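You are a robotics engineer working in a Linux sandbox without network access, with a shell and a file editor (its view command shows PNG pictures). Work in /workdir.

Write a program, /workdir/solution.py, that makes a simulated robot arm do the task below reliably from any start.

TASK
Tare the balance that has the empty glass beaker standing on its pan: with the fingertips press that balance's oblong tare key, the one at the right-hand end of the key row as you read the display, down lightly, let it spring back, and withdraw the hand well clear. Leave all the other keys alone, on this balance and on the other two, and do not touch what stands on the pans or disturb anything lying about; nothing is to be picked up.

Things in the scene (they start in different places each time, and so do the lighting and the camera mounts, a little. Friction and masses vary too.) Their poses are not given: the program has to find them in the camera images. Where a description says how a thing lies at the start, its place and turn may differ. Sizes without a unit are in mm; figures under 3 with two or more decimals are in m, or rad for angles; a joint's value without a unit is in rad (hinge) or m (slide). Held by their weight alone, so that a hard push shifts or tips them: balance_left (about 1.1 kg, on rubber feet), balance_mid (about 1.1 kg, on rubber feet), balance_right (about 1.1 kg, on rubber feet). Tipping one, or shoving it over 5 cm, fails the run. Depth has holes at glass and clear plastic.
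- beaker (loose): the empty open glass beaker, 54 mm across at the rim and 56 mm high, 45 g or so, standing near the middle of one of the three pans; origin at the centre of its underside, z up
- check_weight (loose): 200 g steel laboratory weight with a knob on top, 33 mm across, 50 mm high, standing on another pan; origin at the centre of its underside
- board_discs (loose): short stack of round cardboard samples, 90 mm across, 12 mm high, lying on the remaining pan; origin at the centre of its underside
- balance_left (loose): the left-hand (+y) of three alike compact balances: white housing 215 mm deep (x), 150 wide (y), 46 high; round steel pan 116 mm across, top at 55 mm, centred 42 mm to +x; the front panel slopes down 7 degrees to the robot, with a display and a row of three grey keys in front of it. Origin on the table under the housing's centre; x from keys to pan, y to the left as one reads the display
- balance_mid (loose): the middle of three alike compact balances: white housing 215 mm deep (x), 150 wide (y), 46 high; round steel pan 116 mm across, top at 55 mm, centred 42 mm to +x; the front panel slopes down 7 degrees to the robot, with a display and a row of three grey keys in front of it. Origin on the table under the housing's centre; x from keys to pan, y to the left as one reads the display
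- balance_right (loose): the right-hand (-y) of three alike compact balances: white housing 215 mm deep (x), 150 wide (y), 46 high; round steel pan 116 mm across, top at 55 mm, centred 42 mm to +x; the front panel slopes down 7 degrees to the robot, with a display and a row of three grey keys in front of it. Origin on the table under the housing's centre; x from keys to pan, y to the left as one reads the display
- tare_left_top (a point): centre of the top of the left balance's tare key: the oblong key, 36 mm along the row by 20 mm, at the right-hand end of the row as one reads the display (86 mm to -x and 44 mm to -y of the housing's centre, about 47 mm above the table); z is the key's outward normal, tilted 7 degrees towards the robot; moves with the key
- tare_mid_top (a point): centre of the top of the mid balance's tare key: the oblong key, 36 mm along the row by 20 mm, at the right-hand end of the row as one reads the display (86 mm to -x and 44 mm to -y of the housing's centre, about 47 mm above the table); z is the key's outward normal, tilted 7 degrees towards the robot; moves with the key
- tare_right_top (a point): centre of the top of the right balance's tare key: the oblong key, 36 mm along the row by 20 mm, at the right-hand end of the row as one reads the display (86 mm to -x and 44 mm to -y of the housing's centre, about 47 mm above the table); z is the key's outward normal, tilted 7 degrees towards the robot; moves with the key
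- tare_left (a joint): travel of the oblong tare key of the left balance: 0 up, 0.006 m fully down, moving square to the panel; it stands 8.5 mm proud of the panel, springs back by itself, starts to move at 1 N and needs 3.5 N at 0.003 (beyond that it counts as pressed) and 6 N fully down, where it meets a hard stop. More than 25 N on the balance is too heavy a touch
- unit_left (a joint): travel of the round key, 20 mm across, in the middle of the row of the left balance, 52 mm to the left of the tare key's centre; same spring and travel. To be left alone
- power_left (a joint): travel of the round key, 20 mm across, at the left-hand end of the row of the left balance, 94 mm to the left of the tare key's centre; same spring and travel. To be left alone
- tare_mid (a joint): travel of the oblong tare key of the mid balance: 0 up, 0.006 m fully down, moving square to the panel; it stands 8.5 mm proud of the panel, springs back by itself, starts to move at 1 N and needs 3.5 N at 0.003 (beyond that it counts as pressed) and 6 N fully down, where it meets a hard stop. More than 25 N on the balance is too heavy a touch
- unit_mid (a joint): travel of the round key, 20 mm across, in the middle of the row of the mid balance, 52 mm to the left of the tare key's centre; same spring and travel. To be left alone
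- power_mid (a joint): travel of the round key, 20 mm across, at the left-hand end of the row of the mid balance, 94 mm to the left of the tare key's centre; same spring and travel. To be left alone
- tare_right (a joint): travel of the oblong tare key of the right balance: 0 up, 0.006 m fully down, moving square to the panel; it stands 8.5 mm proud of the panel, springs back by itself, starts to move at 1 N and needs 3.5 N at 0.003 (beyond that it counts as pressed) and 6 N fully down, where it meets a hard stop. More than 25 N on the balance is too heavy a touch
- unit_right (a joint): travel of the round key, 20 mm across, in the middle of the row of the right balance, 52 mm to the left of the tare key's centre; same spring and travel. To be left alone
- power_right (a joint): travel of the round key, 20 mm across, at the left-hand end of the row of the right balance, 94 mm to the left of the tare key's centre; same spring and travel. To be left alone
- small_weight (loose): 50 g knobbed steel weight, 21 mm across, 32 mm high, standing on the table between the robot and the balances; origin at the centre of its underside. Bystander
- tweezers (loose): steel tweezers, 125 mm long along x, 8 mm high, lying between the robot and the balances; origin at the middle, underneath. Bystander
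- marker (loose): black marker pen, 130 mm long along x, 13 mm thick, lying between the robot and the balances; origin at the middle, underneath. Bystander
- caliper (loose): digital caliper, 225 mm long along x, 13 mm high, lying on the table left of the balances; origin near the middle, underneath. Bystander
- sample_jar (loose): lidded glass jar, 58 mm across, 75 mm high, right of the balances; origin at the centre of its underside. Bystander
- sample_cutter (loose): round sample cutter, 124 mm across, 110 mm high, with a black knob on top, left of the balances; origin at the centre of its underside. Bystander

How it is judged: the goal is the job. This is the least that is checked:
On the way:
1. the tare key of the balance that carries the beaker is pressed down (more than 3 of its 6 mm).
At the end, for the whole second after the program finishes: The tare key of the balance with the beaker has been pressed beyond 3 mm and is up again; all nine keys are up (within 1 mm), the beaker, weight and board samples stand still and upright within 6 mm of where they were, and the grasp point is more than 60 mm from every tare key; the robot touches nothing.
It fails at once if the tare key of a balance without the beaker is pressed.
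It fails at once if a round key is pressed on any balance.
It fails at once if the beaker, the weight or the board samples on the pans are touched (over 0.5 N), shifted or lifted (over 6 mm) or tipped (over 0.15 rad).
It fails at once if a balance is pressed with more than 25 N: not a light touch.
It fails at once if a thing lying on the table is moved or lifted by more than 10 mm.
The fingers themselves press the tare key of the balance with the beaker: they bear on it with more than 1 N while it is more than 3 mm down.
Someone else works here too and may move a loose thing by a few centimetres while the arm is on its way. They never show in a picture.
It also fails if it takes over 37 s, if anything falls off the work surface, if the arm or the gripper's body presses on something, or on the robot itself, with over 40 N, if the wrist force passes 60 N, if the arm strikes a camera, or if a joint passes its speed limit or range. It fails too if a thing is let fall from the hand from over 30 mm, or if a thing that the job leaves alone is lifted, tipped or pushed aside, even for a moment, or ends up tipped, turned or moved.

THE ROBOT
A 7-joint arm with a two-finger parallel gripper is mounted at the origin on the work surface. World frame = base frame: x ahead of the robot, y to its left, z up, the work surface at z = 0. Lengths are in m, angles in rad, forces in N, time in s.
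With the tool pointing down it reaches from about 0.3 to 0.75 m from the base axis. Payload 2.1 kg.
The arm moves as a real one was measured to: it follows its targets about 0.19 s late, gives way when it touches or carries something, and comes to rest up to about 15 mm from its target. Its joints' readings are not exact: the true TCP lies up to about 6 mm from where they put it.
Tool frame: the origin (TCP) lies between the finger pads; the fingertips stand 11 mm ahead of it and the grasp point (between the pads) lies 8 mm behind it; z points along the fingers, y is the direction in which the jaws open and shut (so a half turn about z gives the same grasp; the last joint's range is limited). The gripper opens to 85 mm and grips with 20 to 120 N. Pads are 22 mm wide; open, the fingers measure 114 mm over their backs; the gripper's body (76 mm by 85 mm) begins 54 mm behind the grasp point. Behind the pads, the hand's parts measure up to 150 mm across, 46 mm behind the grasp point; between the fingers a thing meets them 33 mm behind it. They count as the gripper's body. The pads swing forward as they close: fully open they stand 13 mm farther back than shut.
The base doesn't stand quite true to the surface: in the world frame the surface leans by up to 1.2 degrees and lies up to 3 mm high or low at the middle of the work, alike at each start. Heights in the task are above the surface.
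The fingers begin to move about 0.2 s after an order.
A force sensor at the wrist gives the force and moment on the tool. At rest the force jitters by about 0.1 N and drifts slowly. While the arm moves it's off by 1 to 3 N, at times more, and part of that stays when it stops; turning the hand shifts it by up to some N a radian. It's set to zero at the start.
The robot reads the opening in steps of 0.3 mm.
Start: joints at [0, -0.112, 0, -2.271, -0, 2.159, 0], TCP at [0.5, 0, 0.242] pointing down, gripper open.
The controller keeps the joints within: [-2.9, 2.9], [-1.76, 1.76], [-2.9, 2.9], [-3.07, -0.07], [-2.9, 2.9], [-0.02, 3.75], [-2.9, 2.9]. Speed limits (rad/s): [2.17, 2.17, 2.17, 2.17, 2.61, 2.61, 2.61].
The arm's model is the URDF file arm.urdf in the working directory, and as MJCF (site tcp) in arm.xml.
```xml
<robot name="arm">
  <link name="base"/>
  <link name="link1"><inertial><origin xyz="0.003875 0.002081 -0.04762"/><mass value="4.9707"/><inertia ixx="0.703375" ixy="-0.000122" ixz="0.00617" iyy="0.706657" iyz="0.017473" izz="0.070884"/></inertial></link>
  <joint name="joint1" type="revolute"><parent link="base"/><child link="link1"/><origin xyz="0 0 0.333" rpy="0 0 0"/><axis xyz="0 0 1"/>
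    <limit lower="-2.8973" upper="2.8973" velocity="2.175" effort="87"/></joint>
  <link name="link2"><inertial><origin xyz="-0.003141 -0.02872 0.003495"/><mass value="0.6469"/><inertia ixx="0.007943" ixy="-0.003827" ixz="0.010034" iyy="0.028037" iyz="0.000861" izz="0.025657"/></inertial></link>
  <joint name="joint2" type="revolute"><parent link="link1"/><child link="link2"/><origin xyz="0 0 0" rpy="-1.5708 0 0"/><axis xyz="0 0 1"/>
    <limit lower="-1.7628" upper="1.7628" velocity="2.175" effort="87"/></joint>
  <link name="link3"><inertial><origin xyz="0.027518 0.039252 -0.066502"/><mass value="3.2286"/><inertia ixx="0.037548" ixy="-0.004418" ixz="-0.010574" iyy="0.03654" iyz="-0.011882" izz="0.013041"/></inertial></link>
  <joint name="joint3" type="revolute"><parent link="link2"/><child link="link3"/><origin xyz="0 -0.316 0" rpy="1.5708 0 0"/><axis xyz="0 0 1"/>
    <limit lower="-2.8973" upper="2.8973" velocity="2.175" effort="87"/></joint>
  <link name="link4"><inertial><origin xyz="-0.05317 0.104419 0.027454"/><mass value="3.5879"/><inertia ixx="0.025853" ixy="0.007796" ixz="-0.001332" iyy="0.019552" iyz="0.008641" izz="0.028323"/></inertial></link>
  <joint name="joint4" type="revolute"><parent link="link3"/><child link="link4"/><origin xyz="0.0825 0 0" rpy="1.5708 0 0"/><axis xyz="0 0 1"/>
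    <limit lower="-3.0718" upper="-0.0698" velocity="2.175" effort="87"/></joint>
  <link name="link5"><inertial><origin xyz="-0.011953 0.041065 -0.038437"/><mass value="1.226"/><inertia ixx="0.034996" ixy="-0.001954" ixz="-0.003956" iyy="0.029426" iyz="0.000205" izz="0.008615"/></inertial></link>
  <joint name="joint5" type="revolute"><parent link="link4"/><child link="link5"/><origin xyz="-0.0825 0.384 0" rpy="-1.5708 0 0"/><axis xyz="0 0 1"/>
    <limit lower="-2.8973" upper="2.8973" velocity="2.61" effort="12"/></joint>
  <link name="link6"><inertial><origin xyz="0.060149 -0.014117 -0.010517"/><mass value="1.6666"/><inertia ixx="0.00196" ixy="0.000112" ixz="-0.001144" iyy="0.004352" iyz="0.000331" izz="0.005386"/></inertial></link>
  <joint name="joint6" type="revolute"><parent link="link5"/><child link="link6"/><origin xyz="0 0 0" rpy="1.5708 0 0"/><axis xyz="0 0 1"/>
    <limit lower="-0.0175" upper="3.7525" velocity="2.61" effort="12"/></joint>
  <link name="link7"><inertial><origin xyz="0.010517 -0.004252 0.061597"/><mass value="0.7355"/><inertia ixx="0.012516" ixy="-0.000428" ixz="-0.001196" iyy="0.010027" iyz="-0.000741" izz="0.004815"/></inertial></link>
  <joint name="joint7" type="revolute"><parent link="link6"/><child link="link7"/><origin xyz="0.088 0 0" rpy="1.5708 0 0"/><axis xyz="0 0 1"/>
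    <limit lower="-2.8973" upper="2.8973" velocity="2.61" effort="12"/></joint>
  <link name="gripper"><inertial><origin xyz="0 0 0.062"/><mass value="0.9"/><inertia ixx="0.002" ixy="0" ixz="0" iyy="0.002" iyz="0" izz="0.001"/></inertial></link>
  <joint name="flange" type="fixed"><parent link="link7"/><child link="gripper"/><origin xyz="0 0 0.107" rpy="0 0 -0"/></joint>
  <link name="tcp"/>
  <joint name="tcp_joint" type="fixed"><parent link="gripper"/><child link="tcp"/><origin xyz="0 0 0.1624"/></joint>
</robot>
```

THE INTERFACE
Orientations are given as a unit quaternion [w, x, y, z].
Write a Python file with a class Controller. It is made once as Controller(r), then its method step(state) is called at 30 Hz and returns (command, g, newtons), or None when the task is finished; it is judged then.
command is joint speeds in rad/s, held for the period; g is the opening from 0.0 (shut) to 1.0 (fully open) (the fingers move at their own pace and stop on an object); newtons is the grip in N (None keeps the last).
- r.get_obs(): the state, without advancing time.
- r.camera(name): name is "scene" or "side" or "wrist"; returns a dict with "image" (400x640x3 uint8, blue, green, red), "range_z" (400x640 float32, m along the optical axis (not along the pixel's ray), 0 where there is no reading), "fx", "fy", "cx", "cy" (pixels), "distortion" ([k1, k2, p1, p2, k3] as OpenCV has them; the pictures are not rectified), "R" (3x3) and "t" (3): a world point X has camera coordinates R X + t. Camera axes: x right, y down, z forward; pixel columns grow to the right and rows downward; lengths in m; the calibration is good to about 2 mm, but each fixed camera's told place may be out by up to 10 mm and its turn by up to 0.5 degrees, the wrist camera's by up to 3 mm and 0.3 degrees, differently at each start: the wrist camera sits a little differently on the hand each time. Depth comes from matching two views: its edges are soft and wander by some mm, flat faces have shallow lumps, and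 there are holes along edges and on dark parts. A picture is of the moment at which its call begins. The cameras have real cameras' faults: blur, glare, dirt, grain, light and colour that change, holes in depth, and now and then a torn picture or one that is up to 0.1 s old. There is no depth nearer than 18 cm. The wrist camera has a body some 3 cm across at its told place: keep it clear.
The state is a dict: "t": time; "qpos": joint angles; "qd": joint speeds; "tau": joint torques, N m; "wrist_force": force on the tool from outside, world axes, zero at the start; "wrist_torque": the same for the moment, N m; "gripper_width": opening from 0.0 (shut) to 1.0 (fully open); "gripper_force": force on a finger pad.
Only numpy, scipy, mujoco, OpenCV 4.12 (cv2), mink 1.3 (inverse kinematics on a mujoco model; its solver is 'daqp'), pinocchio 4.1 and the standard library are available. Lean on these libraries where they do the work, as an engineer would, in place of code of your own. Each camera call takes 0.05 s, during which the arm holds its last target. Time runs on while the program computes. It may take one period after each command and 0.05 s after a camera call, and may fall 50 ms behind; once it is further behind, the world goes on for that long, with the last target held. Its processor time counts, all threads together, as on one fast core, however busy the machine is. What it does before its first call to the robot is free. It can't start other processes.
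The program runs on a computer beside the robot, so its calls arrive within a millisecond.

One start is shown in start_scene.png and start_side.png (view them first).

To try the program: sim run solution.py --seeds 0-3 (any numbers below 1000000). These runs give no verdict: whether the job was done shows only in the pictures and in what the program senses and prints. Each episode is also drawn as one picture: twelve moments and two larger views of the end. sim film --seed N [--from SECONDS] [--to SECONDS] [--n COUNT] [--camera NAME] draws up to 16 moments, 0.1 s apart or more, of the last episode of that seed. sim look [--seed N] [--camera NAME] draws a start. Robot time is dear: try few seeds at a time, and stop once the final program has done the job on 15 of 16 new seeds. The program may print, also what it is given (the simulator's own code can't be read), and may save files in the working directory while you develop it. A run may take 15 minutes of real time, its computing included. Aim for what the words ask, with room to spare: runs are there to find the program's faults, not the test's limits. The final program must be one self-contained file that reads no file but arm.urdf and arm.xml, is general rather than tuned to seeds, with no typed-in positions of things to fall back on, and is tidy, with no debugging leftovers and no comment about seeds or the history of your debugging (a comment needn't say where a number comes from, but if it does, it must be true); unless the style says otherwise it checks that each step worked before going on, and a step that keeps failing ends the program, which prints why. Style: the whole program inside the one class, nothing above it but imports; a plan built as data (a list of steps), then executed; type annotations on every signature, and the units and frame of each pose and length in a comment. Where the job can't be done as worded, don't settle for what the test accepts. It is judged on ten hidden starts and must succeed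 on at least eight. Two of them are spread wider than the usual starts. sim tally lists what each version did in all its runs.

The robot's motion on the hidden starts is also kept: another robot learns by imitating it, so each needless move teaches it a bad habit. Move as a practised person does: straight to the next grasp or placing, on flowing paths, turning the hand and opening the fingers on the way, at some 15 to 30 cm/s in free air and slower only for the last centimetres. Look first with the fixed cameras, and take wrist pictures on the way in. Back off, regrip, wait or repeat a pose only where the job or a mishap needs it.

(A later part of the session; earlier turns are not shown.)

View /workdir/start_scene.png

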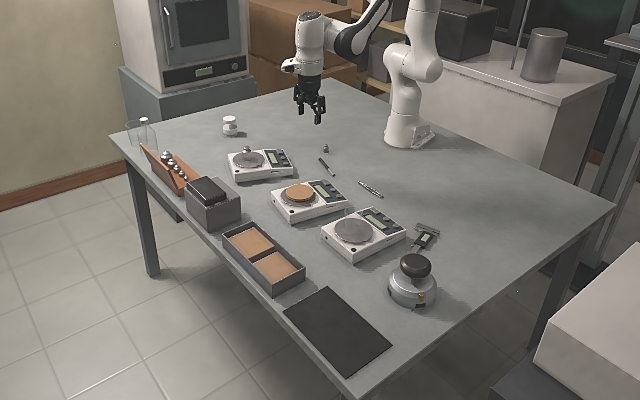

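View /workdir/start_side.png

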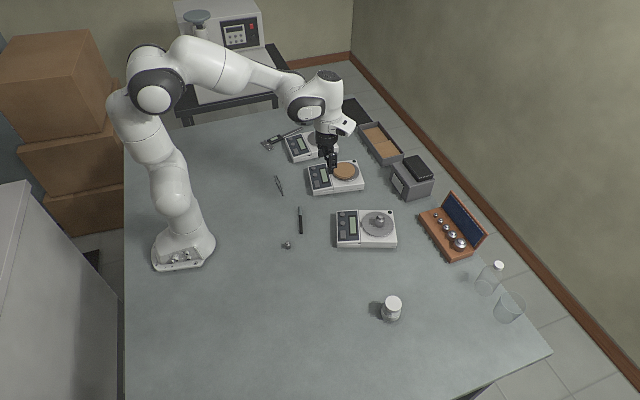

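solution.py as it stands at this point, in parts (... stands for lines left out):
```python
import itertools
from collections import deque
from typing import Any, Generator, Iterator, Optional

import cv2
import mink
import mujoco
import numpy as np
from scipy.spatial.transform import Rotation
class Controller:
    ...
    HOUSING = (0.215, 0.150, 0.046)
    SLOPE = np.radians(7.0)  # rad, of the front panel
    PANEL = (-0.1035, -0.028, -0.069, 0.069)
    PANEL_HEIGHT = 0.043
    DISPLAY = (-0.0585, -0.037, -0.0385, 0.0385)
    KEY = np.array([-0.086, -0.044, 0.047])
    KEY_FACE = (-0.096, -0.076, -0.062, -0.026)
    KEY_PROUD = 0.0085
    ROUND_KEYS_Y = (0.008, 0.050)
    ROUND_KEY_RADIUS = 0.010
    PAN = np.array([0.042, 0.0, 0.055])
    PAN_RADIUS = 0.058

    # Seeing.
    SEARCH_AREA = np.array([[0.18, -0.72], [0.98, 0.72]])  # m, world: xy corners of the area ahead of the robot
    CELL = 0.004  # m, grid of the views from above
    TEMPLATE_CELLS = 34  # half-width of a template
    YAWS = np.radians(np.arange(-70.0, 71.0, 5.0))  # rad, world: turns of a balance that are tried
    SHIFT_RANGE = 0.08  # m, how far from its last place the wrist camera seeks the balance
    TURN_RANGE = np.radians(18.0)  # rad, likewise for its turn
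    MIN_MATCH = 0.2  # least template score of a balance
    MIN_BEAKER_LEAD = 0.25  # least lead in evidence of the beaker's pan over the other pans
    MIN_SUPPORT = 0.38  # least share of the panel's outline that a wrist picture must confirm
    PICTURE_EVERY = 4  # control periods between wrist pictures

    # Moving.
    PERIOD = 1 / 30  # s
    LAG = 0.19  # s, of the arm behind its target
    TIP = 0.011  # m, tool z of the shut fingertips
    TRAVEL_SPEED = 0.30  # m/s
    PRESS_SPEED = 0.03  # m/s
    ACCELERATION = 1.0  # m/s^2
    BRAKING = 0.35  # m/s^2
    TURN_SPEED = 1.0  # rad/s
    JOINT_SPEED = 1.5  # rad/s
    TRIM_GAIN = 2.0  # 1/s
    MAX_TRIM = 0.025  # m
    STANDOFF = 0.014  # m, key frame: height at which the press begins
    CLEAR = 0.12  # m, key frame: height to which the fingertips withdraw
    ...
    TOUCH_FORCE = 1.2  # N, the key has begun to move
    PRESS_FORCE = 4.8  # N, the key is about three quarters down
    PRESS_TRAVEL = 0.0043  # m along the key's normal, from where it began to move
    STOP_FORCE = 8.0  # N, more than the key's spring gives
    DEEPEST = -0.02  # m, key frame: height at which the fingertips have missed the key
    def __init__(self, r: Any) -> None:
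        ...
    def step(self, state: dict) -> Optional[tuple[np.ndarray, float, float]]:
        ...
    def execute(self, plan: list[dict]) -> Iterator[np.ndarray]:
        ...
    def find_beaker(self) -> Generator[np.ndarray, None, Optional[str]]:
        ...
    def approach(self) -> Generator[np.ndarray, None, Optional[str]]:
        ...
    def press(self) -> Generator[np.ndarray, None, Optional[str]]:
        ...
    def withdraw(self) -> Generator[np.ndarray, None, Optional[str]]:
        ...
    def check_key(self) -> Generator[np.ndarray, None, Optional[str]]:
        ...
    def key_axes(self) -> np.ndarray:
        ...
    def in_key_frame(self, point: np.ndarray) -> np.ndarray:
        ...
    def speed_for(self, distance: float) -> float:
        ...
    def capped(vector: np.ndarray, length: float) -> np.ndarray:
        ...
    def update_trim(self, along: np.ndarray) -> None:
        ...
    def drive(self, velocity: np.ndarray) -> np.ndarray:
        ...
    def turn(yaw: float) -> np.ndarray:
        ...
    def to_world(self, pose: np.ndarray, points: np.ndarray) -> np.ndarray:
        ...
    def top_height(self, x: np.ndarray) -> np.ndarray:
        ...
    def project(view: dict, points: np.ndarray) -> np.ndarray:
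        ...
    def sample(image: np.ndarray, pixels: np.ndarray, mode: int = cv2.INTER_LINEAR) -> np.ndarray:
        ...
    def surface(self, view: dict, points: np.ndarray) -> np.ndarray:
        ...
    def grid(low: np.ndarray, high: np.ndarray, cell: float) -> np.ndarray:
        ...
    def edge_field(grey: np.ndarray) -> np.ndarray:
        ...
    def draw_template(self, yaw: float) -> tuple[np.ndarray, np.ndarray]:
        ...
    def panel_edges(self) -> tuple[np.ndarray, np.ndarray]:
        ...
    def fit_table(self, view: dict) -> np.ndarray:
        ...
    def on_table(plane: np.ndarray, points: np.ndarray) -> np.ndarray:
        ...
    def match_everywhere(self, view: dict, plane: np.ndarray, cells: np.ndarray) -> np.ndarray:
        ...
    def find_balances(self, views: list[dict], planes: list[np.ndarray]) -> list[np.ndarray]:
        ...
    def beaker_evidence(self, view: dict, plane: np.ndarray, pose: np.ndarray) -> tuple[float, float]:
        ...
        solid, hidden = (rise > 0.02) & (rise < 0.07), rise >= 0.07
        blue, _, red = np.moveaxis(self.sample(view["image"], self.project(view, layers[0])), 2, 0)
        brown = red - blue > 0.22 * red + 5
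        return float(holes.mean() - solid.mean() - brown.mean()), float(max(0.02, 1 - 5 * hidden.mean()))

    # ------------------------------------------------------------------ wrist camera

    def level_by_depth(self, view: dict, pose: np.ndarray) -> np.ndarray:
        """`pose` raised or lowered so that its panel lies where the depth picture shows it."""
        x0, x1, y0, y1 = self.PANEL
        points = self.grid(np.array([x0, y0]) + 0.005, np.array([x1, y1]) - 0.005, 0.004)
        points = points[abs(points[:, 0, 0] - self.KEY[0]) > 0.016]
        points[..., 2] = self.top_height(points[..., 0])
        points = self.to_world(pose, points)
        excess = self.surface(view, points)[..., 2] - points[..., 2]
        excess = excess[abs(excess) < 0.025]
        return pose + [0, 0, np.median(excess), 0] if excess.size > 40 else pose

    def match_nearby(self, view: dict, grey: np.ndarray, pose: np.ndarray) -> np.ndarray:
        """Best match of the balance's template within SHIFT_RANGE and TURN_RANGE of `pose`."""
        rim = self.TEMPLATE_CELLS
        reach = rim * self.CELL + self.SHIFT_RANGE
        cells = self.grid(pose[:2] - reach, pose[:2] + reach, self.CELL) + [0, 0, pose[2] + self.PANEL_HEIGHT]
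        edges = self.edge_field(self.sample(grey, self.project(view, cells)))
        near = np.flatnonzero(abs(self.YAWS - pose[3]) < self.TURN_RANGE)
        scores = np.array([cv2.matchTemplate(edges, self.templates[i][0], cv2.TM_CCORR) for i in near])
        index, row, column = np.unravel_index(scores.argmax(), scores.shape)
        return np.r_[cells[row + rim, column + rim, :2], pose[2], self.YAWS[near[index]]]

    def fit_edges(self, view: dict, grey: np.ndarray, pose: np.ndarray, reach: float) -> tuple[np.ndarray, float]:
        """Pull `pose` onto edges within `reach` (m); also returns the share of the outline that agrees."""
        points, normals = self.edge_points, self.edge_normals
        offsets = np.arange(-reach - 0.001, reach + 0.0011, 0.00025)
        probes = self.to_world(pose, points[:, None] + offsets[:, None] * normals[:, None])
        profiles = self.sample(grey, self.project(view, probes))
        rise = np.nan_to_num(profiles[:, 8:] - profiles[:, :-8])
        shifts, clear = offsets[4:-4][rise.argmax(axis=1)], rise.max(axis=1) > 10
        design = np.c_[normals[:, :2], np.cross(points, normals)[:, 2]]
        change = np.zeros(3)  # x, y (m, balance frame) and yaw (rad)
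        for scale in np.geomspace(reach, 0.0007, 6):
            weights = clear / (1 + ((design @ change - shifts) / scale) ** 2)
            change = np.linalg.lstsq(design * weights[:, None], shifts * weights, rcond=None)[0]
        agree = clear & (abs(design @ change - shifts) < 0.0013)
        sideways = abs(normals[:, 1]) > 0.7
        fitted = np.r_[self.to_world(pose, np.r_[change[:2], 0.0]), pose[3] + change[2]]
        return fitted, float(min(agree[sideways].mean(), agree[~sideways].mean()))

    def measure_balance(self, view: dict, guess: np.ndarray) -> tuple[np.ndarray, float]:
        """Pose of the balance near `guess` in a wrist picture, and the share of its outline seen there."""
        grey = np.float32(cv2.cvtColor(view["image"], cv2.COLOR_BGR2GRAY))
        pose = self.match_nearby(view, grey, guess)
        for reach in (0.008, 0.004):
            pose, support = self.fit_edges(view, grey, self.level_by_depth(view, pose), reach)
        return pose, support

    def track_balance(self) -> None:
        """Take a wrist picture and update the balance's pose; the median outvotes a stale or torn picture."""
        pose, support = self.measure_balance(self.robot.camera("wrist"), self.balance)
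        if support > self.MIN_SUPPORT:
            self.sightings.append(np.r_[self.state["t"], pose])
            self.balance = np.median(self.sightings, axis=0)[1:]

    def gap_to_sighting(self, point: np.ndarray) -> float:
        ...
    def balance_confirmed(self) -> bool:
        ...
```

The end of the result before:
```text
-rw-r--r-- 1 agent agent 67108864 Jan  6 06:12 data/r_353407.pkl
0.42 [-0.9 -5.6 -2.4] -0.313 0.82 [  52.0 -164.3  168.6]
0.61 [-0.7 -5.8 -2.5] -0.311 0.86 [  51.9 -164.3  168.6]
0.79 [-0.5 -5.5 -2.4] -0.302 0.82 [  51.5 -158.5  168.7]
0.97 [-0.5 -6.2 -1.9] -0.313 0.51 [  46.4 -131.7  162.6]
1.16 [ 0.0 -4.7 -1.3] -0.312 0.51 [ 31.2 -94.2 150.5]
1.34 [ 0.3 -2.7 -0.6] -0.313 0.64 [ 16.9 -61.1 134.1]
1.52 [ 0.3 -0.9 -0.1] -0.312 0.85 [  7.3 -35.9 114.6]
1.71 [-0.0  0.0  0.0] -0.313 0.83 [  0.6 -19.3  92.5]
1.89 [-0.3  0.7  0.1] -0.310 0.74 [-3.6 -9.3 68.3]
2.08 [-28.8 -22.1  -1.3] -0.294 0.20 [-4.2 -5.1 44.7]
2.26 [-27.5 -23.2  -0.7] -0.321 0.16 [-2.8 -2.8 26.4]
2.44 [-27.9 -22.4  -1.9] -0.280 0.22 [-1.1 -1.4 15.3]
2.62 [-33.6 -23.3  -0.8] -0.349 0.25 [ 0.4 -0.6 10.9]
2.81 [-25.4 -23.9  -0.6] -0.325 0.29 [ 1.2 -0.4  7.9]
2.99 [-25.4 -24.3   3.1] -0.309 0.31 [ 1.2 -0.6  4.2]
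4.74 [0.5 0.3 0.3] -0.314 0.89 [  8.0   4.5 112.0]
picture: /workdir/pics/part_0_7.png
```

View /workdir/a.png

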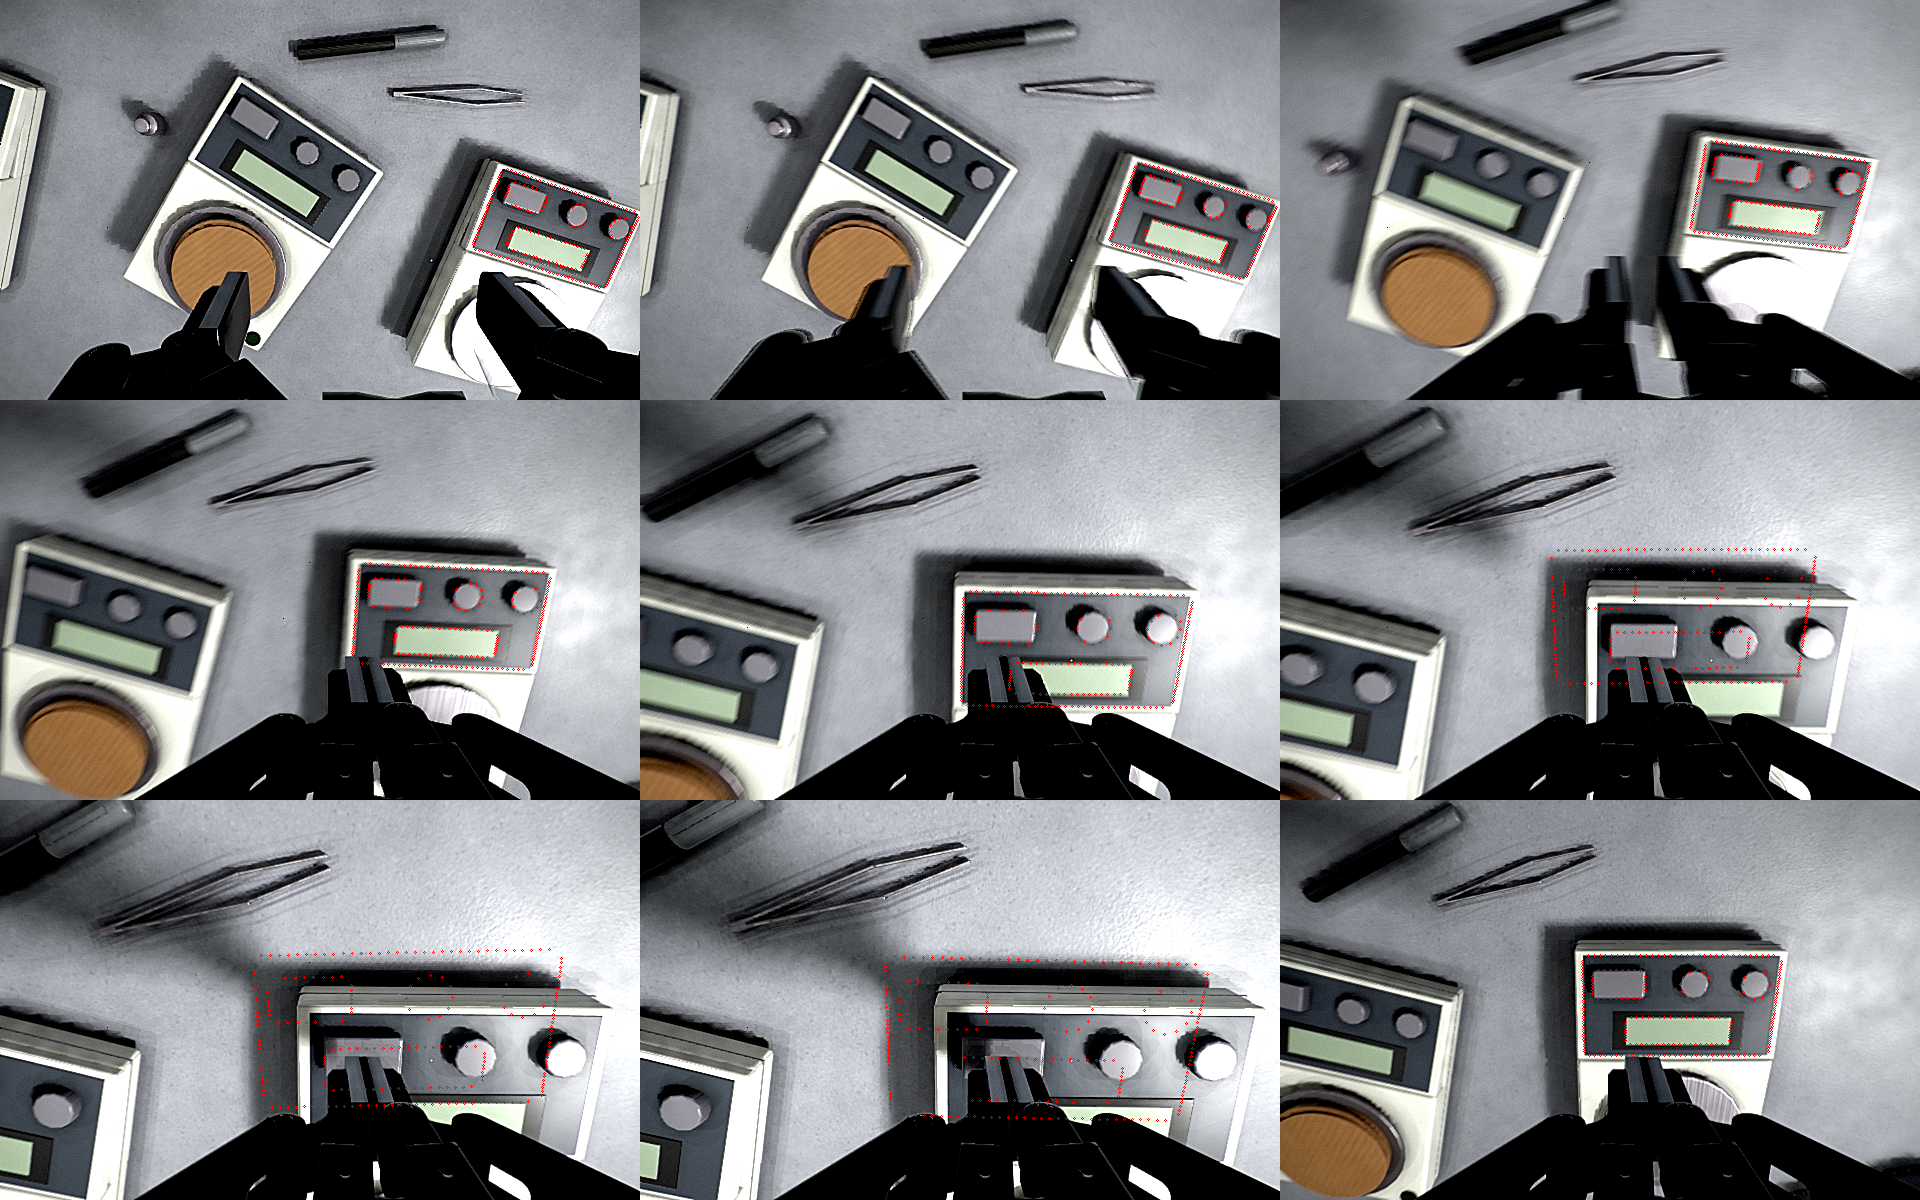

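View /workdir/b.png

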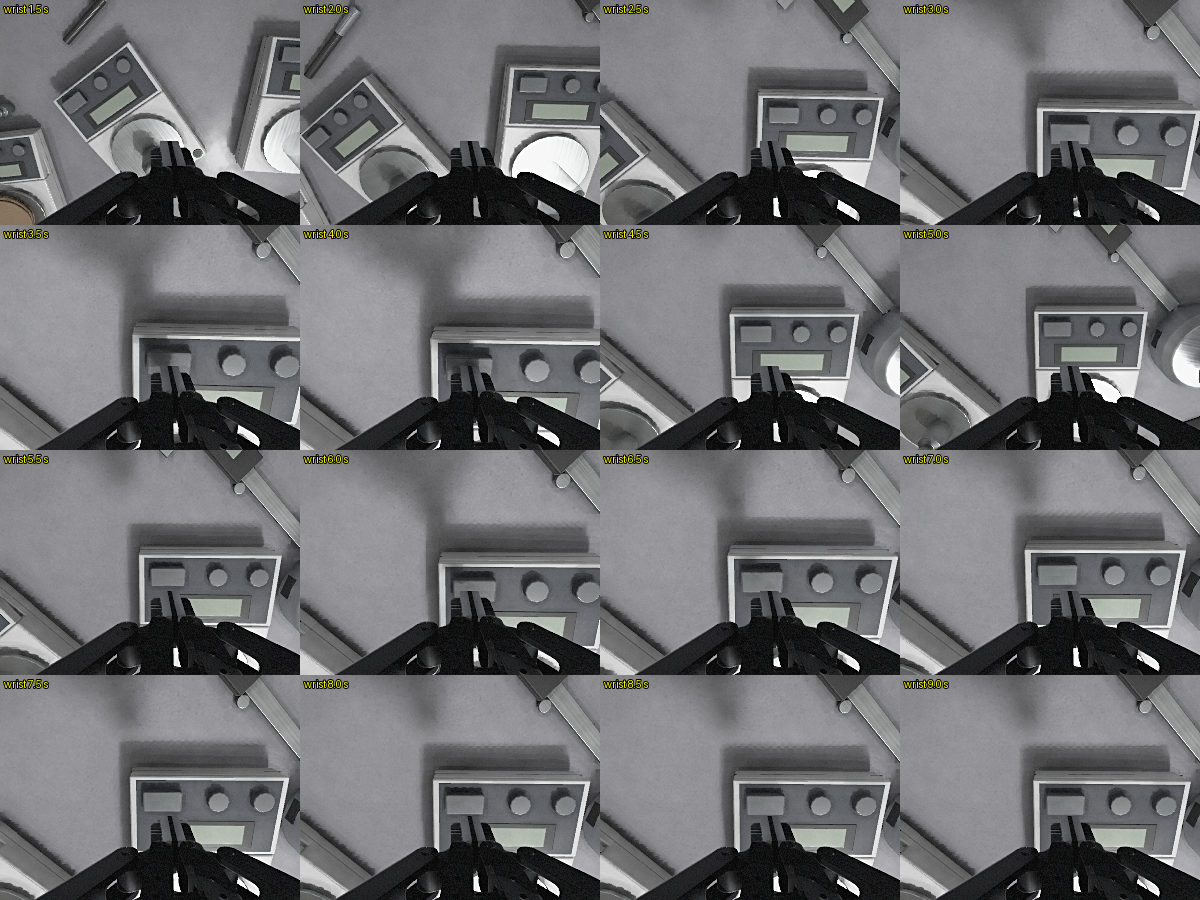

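```bash
cd /workdir; cat > ed2.py <<'E'
s=open('solution.py').read()
def rep(a,b):
    global s
    assert s.count(a)==1,a
    s=s.replace(a,b)
a=s.index("    def match_nearby("); b=s.index("    def fit_edges")
s=s[:a]+'''    def match_nearby(self, view: dict, grey: np.ndarray, pose: np.ndarray) -> list[np.ndarray]:
        """The three poses within SHIFT_RANGE and TURN_RANGE of `pose` that best match the panel's outlines."""
        cell, rim = self.CELL / 2, 44  # m; cells from the panel's centre to the template's border
        middle = np.array([np.mean(self.PANEL[:2]), 0.0, self.PANEL_HEIGHT])  # m, balance frame
        reach = np.full(2, rim * cell + self.SHIFT_RANGE)
        cells = self.to_world(pose, self.grid(-reach, reach, cell) + middle)
        edges = self.edge_field(self.sample(cv2.blur(grey, (3, 3)), self.project(view, cells)))
        turns = np.linspace(-self.TURN_RANGE, self.TURN_RANGE, 9)
        scores = []
        for turn in turns:
            rows, columns, _ = np.int32(np.round(self.turn(turn) @ (self.edge_points - middle).T / cell)) + rim
            template = np.zeros((2 * rim + 1, 2 * rim + 1, 2), np.float32)
            template[rows, columns] = (self.edge_normals @ self.turn(turn).T)[:, [1, 0]]
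            scores.append(cv2.matchTemplate(edges, template, cv2.TM_CCORR))
        scores, centres = np.array(scores), cells[rim:-rim, rim:-rim]
        poses = []
        for _ in range(3):
            index, row, column = np.unravel_index(scores.argmax(), scores.shape)
            yaw = pose[3] + turns[index]
            poses.append(np.r_[centres[row, column] - self.turn(yaw) @ middle, yaw])
            scores[:, np.linalg.norm(centres - centres[row, column], axis=2) < 0.01] = 0.0
        return poses

'''+s[b:]
rep('''        pose = self.match_nearby(view, grey, guess)
        for reach in (0.008, 0.004):
            pose, support = self.fit_edges(view, grey, self.level_by_depth(view, pose), reach)
        return pose, support
''','''        fits = []
        for pose in [guess] + self.match_nearby(view, grey, guess):
            for reach in (0.006, 0.004):  # m
                pose, support = self.fit_edges(view, grey, self.level_by_depth(view, pose), reach)
            fits.append((pose, support))
        return max(fits, key=itemgetter(1))
''')
rep("from typing","from operator import itemgetter\nfrom typing")
rep("np.radians(18.0)","np.radians(16.0)")
open('solution.py','w').write(s)
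E
python ed2.py
cat > t3.py <<'E'
import pickle,glob,numpy as np,time,cv2
from solution import Controller
c=Controller(None); rng=np.random.default_rng(0); H=[]; TT=[]; FS=[]
fe=c.fit_edges
def spy(v,g,p,r):
    o=fe(v,g,p,r)
    if r<.005 and np.linalg.norm((c.to_world(o[0],c.KEY)-c.to_world(B,c.KEY))[:2])>.015: FS.append(o[1])
    return o
c.fit_edges=spy
for f in sorted(glob.glob('data/r_*')):
    pics,log,meas=pickle.load(open(f,'rb')); B=log[-1]['bal']; out=[]
    for p in pics[2:]:
        bad=0;ss=[]
        for k in range(4):
            a=rng.uniform(0,7); g=B+(k>0)*np.array([.045*np.cos(a),.045*np.sin(a),0,rng.uniform(-.2,.2)])
            t=time.process_time(); m,s=c.measure_balance(p[2],g); TT.append(time.process_time()-t); ss.append(s)
            bad+=np.linalg.norm((c.to_world(m,c.KEY)-c.to_world(B,c.KEY))[:2])>.011
        out.append('%d'%(100*min(ss))+'!'*bad)
    print(f,*out)
    m,s=c.measure_balance(pics[-1][2],B)
    P=c.grid(np.array([-.1,-.064]),np.array([-.02,.064]),.004); P[...,2]=c.top_height(P[...,0]); W=c.to_world(m,P); H.append(c.surface(pics[-1][2],W)[...,2]-W[...,2])
print(np.mean(TT),np.max(TT),np.sort(FS)[::-1][:10].round(2))
np.set_printoptions(precision=1,suppress=True,linewidth=220); print(np.c_[P[:,0,0]*1e3,1e3*np.nanmedian(H,0)[:,::2]])
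E
OPENBLAS_NUM_THREADS=1 python t3.py
```

```text
data/r_326731.pkl 95 94 94 58 81 77 74 61 53 46 42 40 42 93
data/r_340021.pkl 42 41 39 33 41 39 49 48 49 19!! 42 58 60 64 58
data/r_341877.pkl 93 93 93 58 52 57 60 64 63 73 58
data/r_354385.pkl 19!!!! 17!!!! 20!!! 32 31 45!!!! 47 53 57 69 74 70 65 60 57 60 60 92
data/r_361528.pkl 94 94 93 89 94 82 83 71 60 59 50 50 54 100
data/r_370566.pkl 83 83 83 49 54 60 76 80 73 59 53 48 40 43 43 88
data/r_384252.pkl 91 91 91 60 58 55 58 67 71 61 51 52 44 44 46 44 94
0.0323769521214286 0.03774668400000003 [0.5  0.49 0.48 0.48 0.46 0.46 0.46 0.45 0.44 0.43]
[[-100.    -1.6   -2.    -2.5   -1.7   -1.5   -2.3   -1.8   -1.7   -2.1   -1.5   -1.3   -1.4   -1.7   -1.6   -1.4   -1.6   -1.5]
 [ -96.    -1.6   -1.6   -1.9   -1.5   -1.1   -1.8   -1.4   -2.    -1.2   -1.2   -1.9   -1.4   -1.6   -2.1   -1.2   -1.1   -1. ]
 [ -92.    -1.6    5.4    5.3    5.5    4.4   -1.3   -1.6   -1.1   -1.5    5.2   -1.4   -1.3   -1.4   -0.9    5.2    3.3   -1.2]
 [ -88.    -1.7    5.6    6.2    6.2    5.7   -1.5   -1.2   -1.8    1.5    6.1    6.1   -1.    -1.1   -0.9    6.4    6.5   -1.4]
 [ -84.    -1.5    5.4    6.3    5.4    5.6   -0.5   -1.    -1.3    4.     6.3    6.2   -1.7   -1.5   -0.2    6.2    6.1   -1.2]
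 [ -80.    -1.6    6.     6.7    6.     5.4   -0.9   -1.    -1.1    3.9    6.4    6.3   -1.1   -1.4   -0.6    6.4    6.5   -1. ]
 [ -76.    -1.4    5.6    6.9    5.8    6.2   -0.9   -1.    -1.    -1.3    6.1    3.5   -1.5   -0.9   -0.9    6.3    5.9   -0.8]
 [ -72.    -0.9   -0.6   -0.7   -1.2   -1.1   -0.5   -1.1   -1.1   -1.5   -0.7   -1.5   -0.9   -0.9   -1.1   -0.9    0.8   -0.8]
 [ -68.    -0.5   -1.4   -1.3   -1.1   -0.9   -1.8   -1.2   -1.2   -1.    -1.1   -1.4   -1.1   -0.4   -0.6   -1.    -0.7   -1.2]
 [ -64.    -1.3   -0.8   -0.8   -1.2   -1.1   -0.8   -1.1   -1.1   -0.9   -1.2   -0.5   -0.5   -0.3   -0.6   -0.3   -1.2   -1. ]
 [ -60.    -1.2   -1.7   -0.7   -0.1   -0.2   -0.2    0.    -0.1    0.4    0.1    0.2    0.2    0.    -0.1    0.1   -0.2   -1. ]
 [ -56.    -1.    -0.7   -1.2    0.1    0.5    0.3    0.5    0.2    0.3    1.1    0.6    0.8    0.4    0.4   -0.4   -0.9   -1. ]
 [ -52.    -0.3   -1.1   -0.2   -0.1    0.3    0.7    0.2    0.6    0.1    0.2    0.7    0.8    0.4    0.5   -0.    -0.5   -0.4]
 [ -48.    -0.3   -0.8   -0.5    0.7    0.7    1.1    0.7    0.9    0.     1.1    1.3    0.9    0.7    0.4    0.3   -0.1   -0.5]
 [ -44.    -0.7   -1.    -0.2    0.1    0.5    0.1    0.5    0.9    0.     1.3    0.5    0.7    0.2    0.    -0.1   -0.3    0.1]
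 [ -40.    -0.    -0.9   -0.6   -0.5    0.5    0.5    0.9    1.1    0.2    1.1    1.1    0.5    0.5    1.1    0.9   -0.3   -0.3]
 [ -36.    -1.    -0.4   -0.3    0.6    0.2    0.2    0.1    0.4    0.9    0.9    0.6    1.     0.8    0.8    0.7   -0.5    0.1]
 [ -32.    -0.5   -0.4    0.4    0.5   -0.3    0.     0.2   -0.     0.3   -0.4   -0.2    0.6    0.4    0.3    0.2   -0.3   -0.2]
 [ -28.    -0.7   -0.2   -1.6    0.2    0.2   -1.    -0.6   -0.4   -1.    -0.5   -0.9   -0.6    0.2    0.4    0.    -0.3   -0.4]
 [ -24.     nan    nan    nan    nan    nan    nan    nan   -1.8   -1.6   -1.5   -1.8   -1.6   -1.2   -1.4   -1.9   -1.6   -1.7]
 [ -20.     nan    nan    nan    nan    nan    nan    nan   -1.2   -0.2   -1.1   -1.2   -0.5   -0.8   -0.9   -0.1   -0.4   -0.5]]
/workdir/t3.py:23: RuntimeWarning: All-NaN slice encountered
  np.set_printoptions(precision=1,suppress=True,linewidth=220); print(np.c_[P[:,0,0]*1e3,1e3*np.nanmedian(H,0)[:,::2]])
```

```bash
cd /workdir; cat > t4.py <<'E'
import pickle,glob,numpy as np,time,cv2
from solution import Controller
c=Controller(None); rng=np.random.default_rng(0); FS=[]
fe=c.fit_edges
def spy(v,g,p,r):
    o=fe(v,g,p,r)
    if r<.005 and np.linalg.norm((c.to_world(o[0],c.KEY)-c.to_world(B,c.KEY))[:2])>.015: FS.append((o[1],o[0],v))
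    return o
c.fit_edges=spy
for f in sorted(glob.glob('data/r_*')):
    pics,log,meas=pickle.load(open(f,'rb')); B=log[-1]['bal']
    for p in pics[2:]: c.measure_balance(p[2],B)
FS.sort(key=lambda x:-x[0]); ims=[]
for s,p,v in FS[:9]:
    w=v['image'].copy(); cv2.putText(w,'%.2f'%s,(10,30),0,1,(0,0,255),2)
    for u in c.project(v,c.to_world(p,c.edge_points)): cv2.circle(w,tuple(np.int32(u.round())),1,(0,0,255))
    ims.append(w)
cv2.imwrite('a.png',np.vstack([np.hstack(ims[i:i+3]) for i in (0,3,6)]))
E
python t4.py
```

View /workdir/a.png

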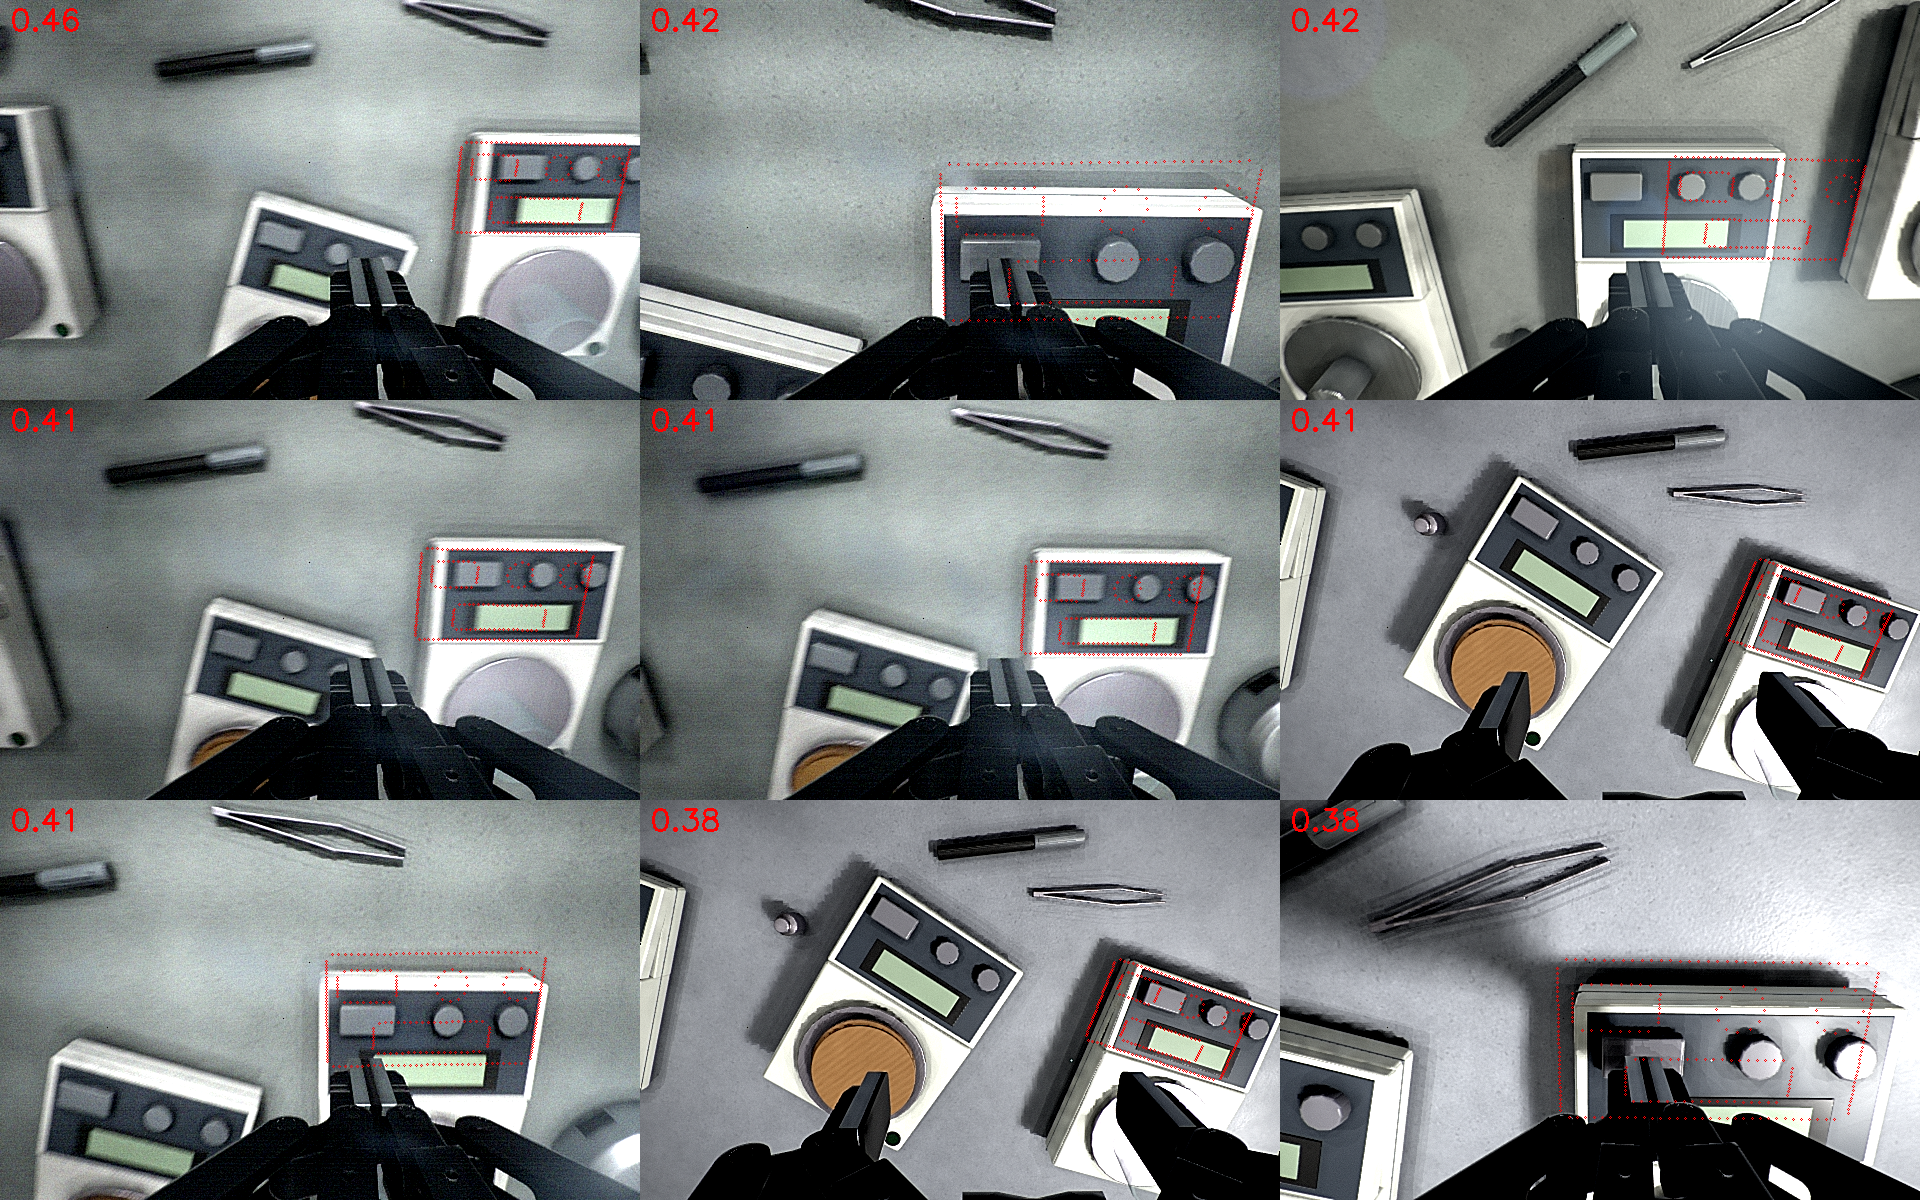

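```bash
cd /workdir; cat > ed3.py <<'E'
s=open('solution.py').read()
def rep(a,b):
    global s
    assert s.count(a)==1,a
    s=s.replace(a,b)
a=s.index("    def level_by_depth("); b=s.index("    def match_nearby")
s=s[:a]+'''    def panel_excess(self, view: dict, pose: np.ndarray) -> np.ndarray:
        """Heights (m, world z) of the depth readings over the bare parts of the panel at `pose`."""
        x0, x1, y0, y1 = self.PANEL
        points = self.grid(np.array([x0, y0]), np.array([x1, y1]), 0.003)  # m, balance frame
        x, y = points[..., 0], points[..., 1]
        points[..., 2] = self.top_height(x)
        bare = (abs(x - self.KEY[0]) > 0.013) & ((x < self.DISPLAY[0] - 0.006) | (abs(y) > self.DISPLAY[3] + 0.012))
        points = self.to_world(pose, points)
        excess = self.surface(view, points)[..., 2] - points[..., 2]
        return excess[bare & np.isfinite(excess)]

    def level_by_depth(self, view: dict, pose: np.ndarray) -> np.ndarray:
        """`pose` raised or lowered so that its panel lies where the depth picture shows it."""
        excess = self.panel_excess(view, pose)
        excess = excess[abs(excess) < 0.025]
        return pose + [0, 0, np.median(excess), 0] if excess.size > 150 else pose

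'''+s[b:]
a=s.index("    def fit_edges("); b=s.index("    def track_balance")
s=s[:a]+'''    def edge_profiles(self, view: dict, grey: np.ndarray, pose: np.ndarray, offsets: np.ndarray) -> np.ndarray:
        """Brightness at `offsets` (m, along the normal) from each point of the panel's outlines at `pose`."""
        probes = self.edge_points[:, None] + offsets[:, None] * self.edge_normals[:, None]
        return self.sample(grey, self.project(view, self.to_world(pose, probes)))

    def fit_edges(self, view: dict, grey: np.ndarray, pose: np.ndarray, reach: float) -> np.ndarray:
        """`pose` pulled onto the picture's edges within `reach` (m, balance frame) of the panel's outlines."""
        offsets = np.arange(-reach - 0.001, reach + 0.0011, 0.00025)
        profiles = self.edge_profiles(view, grey, pose, offsets)
        rise = np.nan_to_num(profiles[:, 8:] - profiles[:, :-8])
        shifts, clear = offsets[4:-4][rise.argmax(axis=1)], rise.max(axis=1) > 10
        design = np.c_[self.edge_normals[:, :2], np.cross(self.edge_points, self.edge_normals)[:, 2]]
        change = np.zeros(3)  # x, y (m, balance frame) and yaw (rad)
        for scale in np.geomspace(reach, 0.0015, 4):
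            weights = clear / (1 + ((design @ change - shifts) / scale) ** 2)
            change = np.linalg.lstsq(design * weights[:, None], shifts * weights, rcond=None)[0]
        return np.r_[self.to_world(pose, np.r_[change[:2], 0.0]), pose[3] + change[2]]

    def support(self, view: dict, grey: np.ndarray, pose: np.ndarray) -> float:
        """Share of the outlines at `pose` that show their contrast; less if depth shows no housing there."""
        offsets = np.linspace(0.001, 0.0035, 6)  # m, along the normals
        bright, dark = (self.edge_profiles(view, grey, pose, side * offsets).mean(axis=1) for side in (1, -1))
        shown = bright > 1.1 * dark + 12
        sideways = abs(self.edge_normals[:, 1]) > 0.7
        excess = self.panel_excess(view, pose)
        overhang = (excess < -0.015).sum() / max(excess.size, 150)
        return float(min(shown[sideways].mean(), shown[~sideways].mean()) - 2 * overhang)

    def measure_balance(self, view: dict, guess: np.ndarray) -> tuple[np.ndarray, float]:
        """Pose of the balance near the pose `guess` in a wrist picture, and its support."""
        grey = np.float32(cv2.cvtColor(view["image"], cv2.COLOR_BGR2GRAY))
        fits = []
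        for pose in [guess] + self.match_nearby(view, grey, guess):
            for reach in (0.006, 0.004):  # m, balance frame
                pose = self.fit_edges(view, grey, self.level_by_depth(view, pose), reach)
            fits.append((pose, self.support(view, grey, pose)))
        return max(fits, key=itemgetter(1))

'''+s[b:]
open('solution.py','w').write(s)
E
python ed3.py
python - <<'E'
s=open('t3.py').read()
a=s.index("fe=c.fit"); b=s.index("for f in")
s=s[:a]+'''fe=c.support
def spy(v,g,p):
    o=fe(v,g,p); d=np.linalg.norm((c.to_world(p,c.KEY)-c.to_world(B,c.KEY))[:2])
    if d>.015: FS.append(o)
    return o
c.support=spy
'''+s[b:s.index("np.set_print")]
open('t3.py','w').write(s)
E
OPENBLAS_NUM_THREADS=1 python t3.py
```

```text
data/r_326731.pkl 100 100 100 100 96 88 83 67 55 50 50 53 51 98
data/r_340021.pkl 44 44 47 35 41 55 55 61 65 58 87 86 82 72 60
data/r_341877.pkl 93 93 93 93 100 100 100 90 86 80 60
data/r_354385.pkl -118!!! -40!!! 17!!! 38 44 54 99 99 97 93 86 77 66 55 52 51 54 100
data/r_361528.pkl 98 98 97 100 97 89 84 74 62 57 54 56 57 100
data/r_370566.pkl 95 95 97 97 99 99 96 90 84 69 55 48 46 46 42 94
data/r_384252.pkl 93 93 93 93 100 94 86 82 80 66 53 53 56 51 52 47 95
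0.03290721984761909 0.04185351699999984 [0.33 0.31 0.31 0.3  0.3  0.3  0.3  0.3  0.3  0.29]
```

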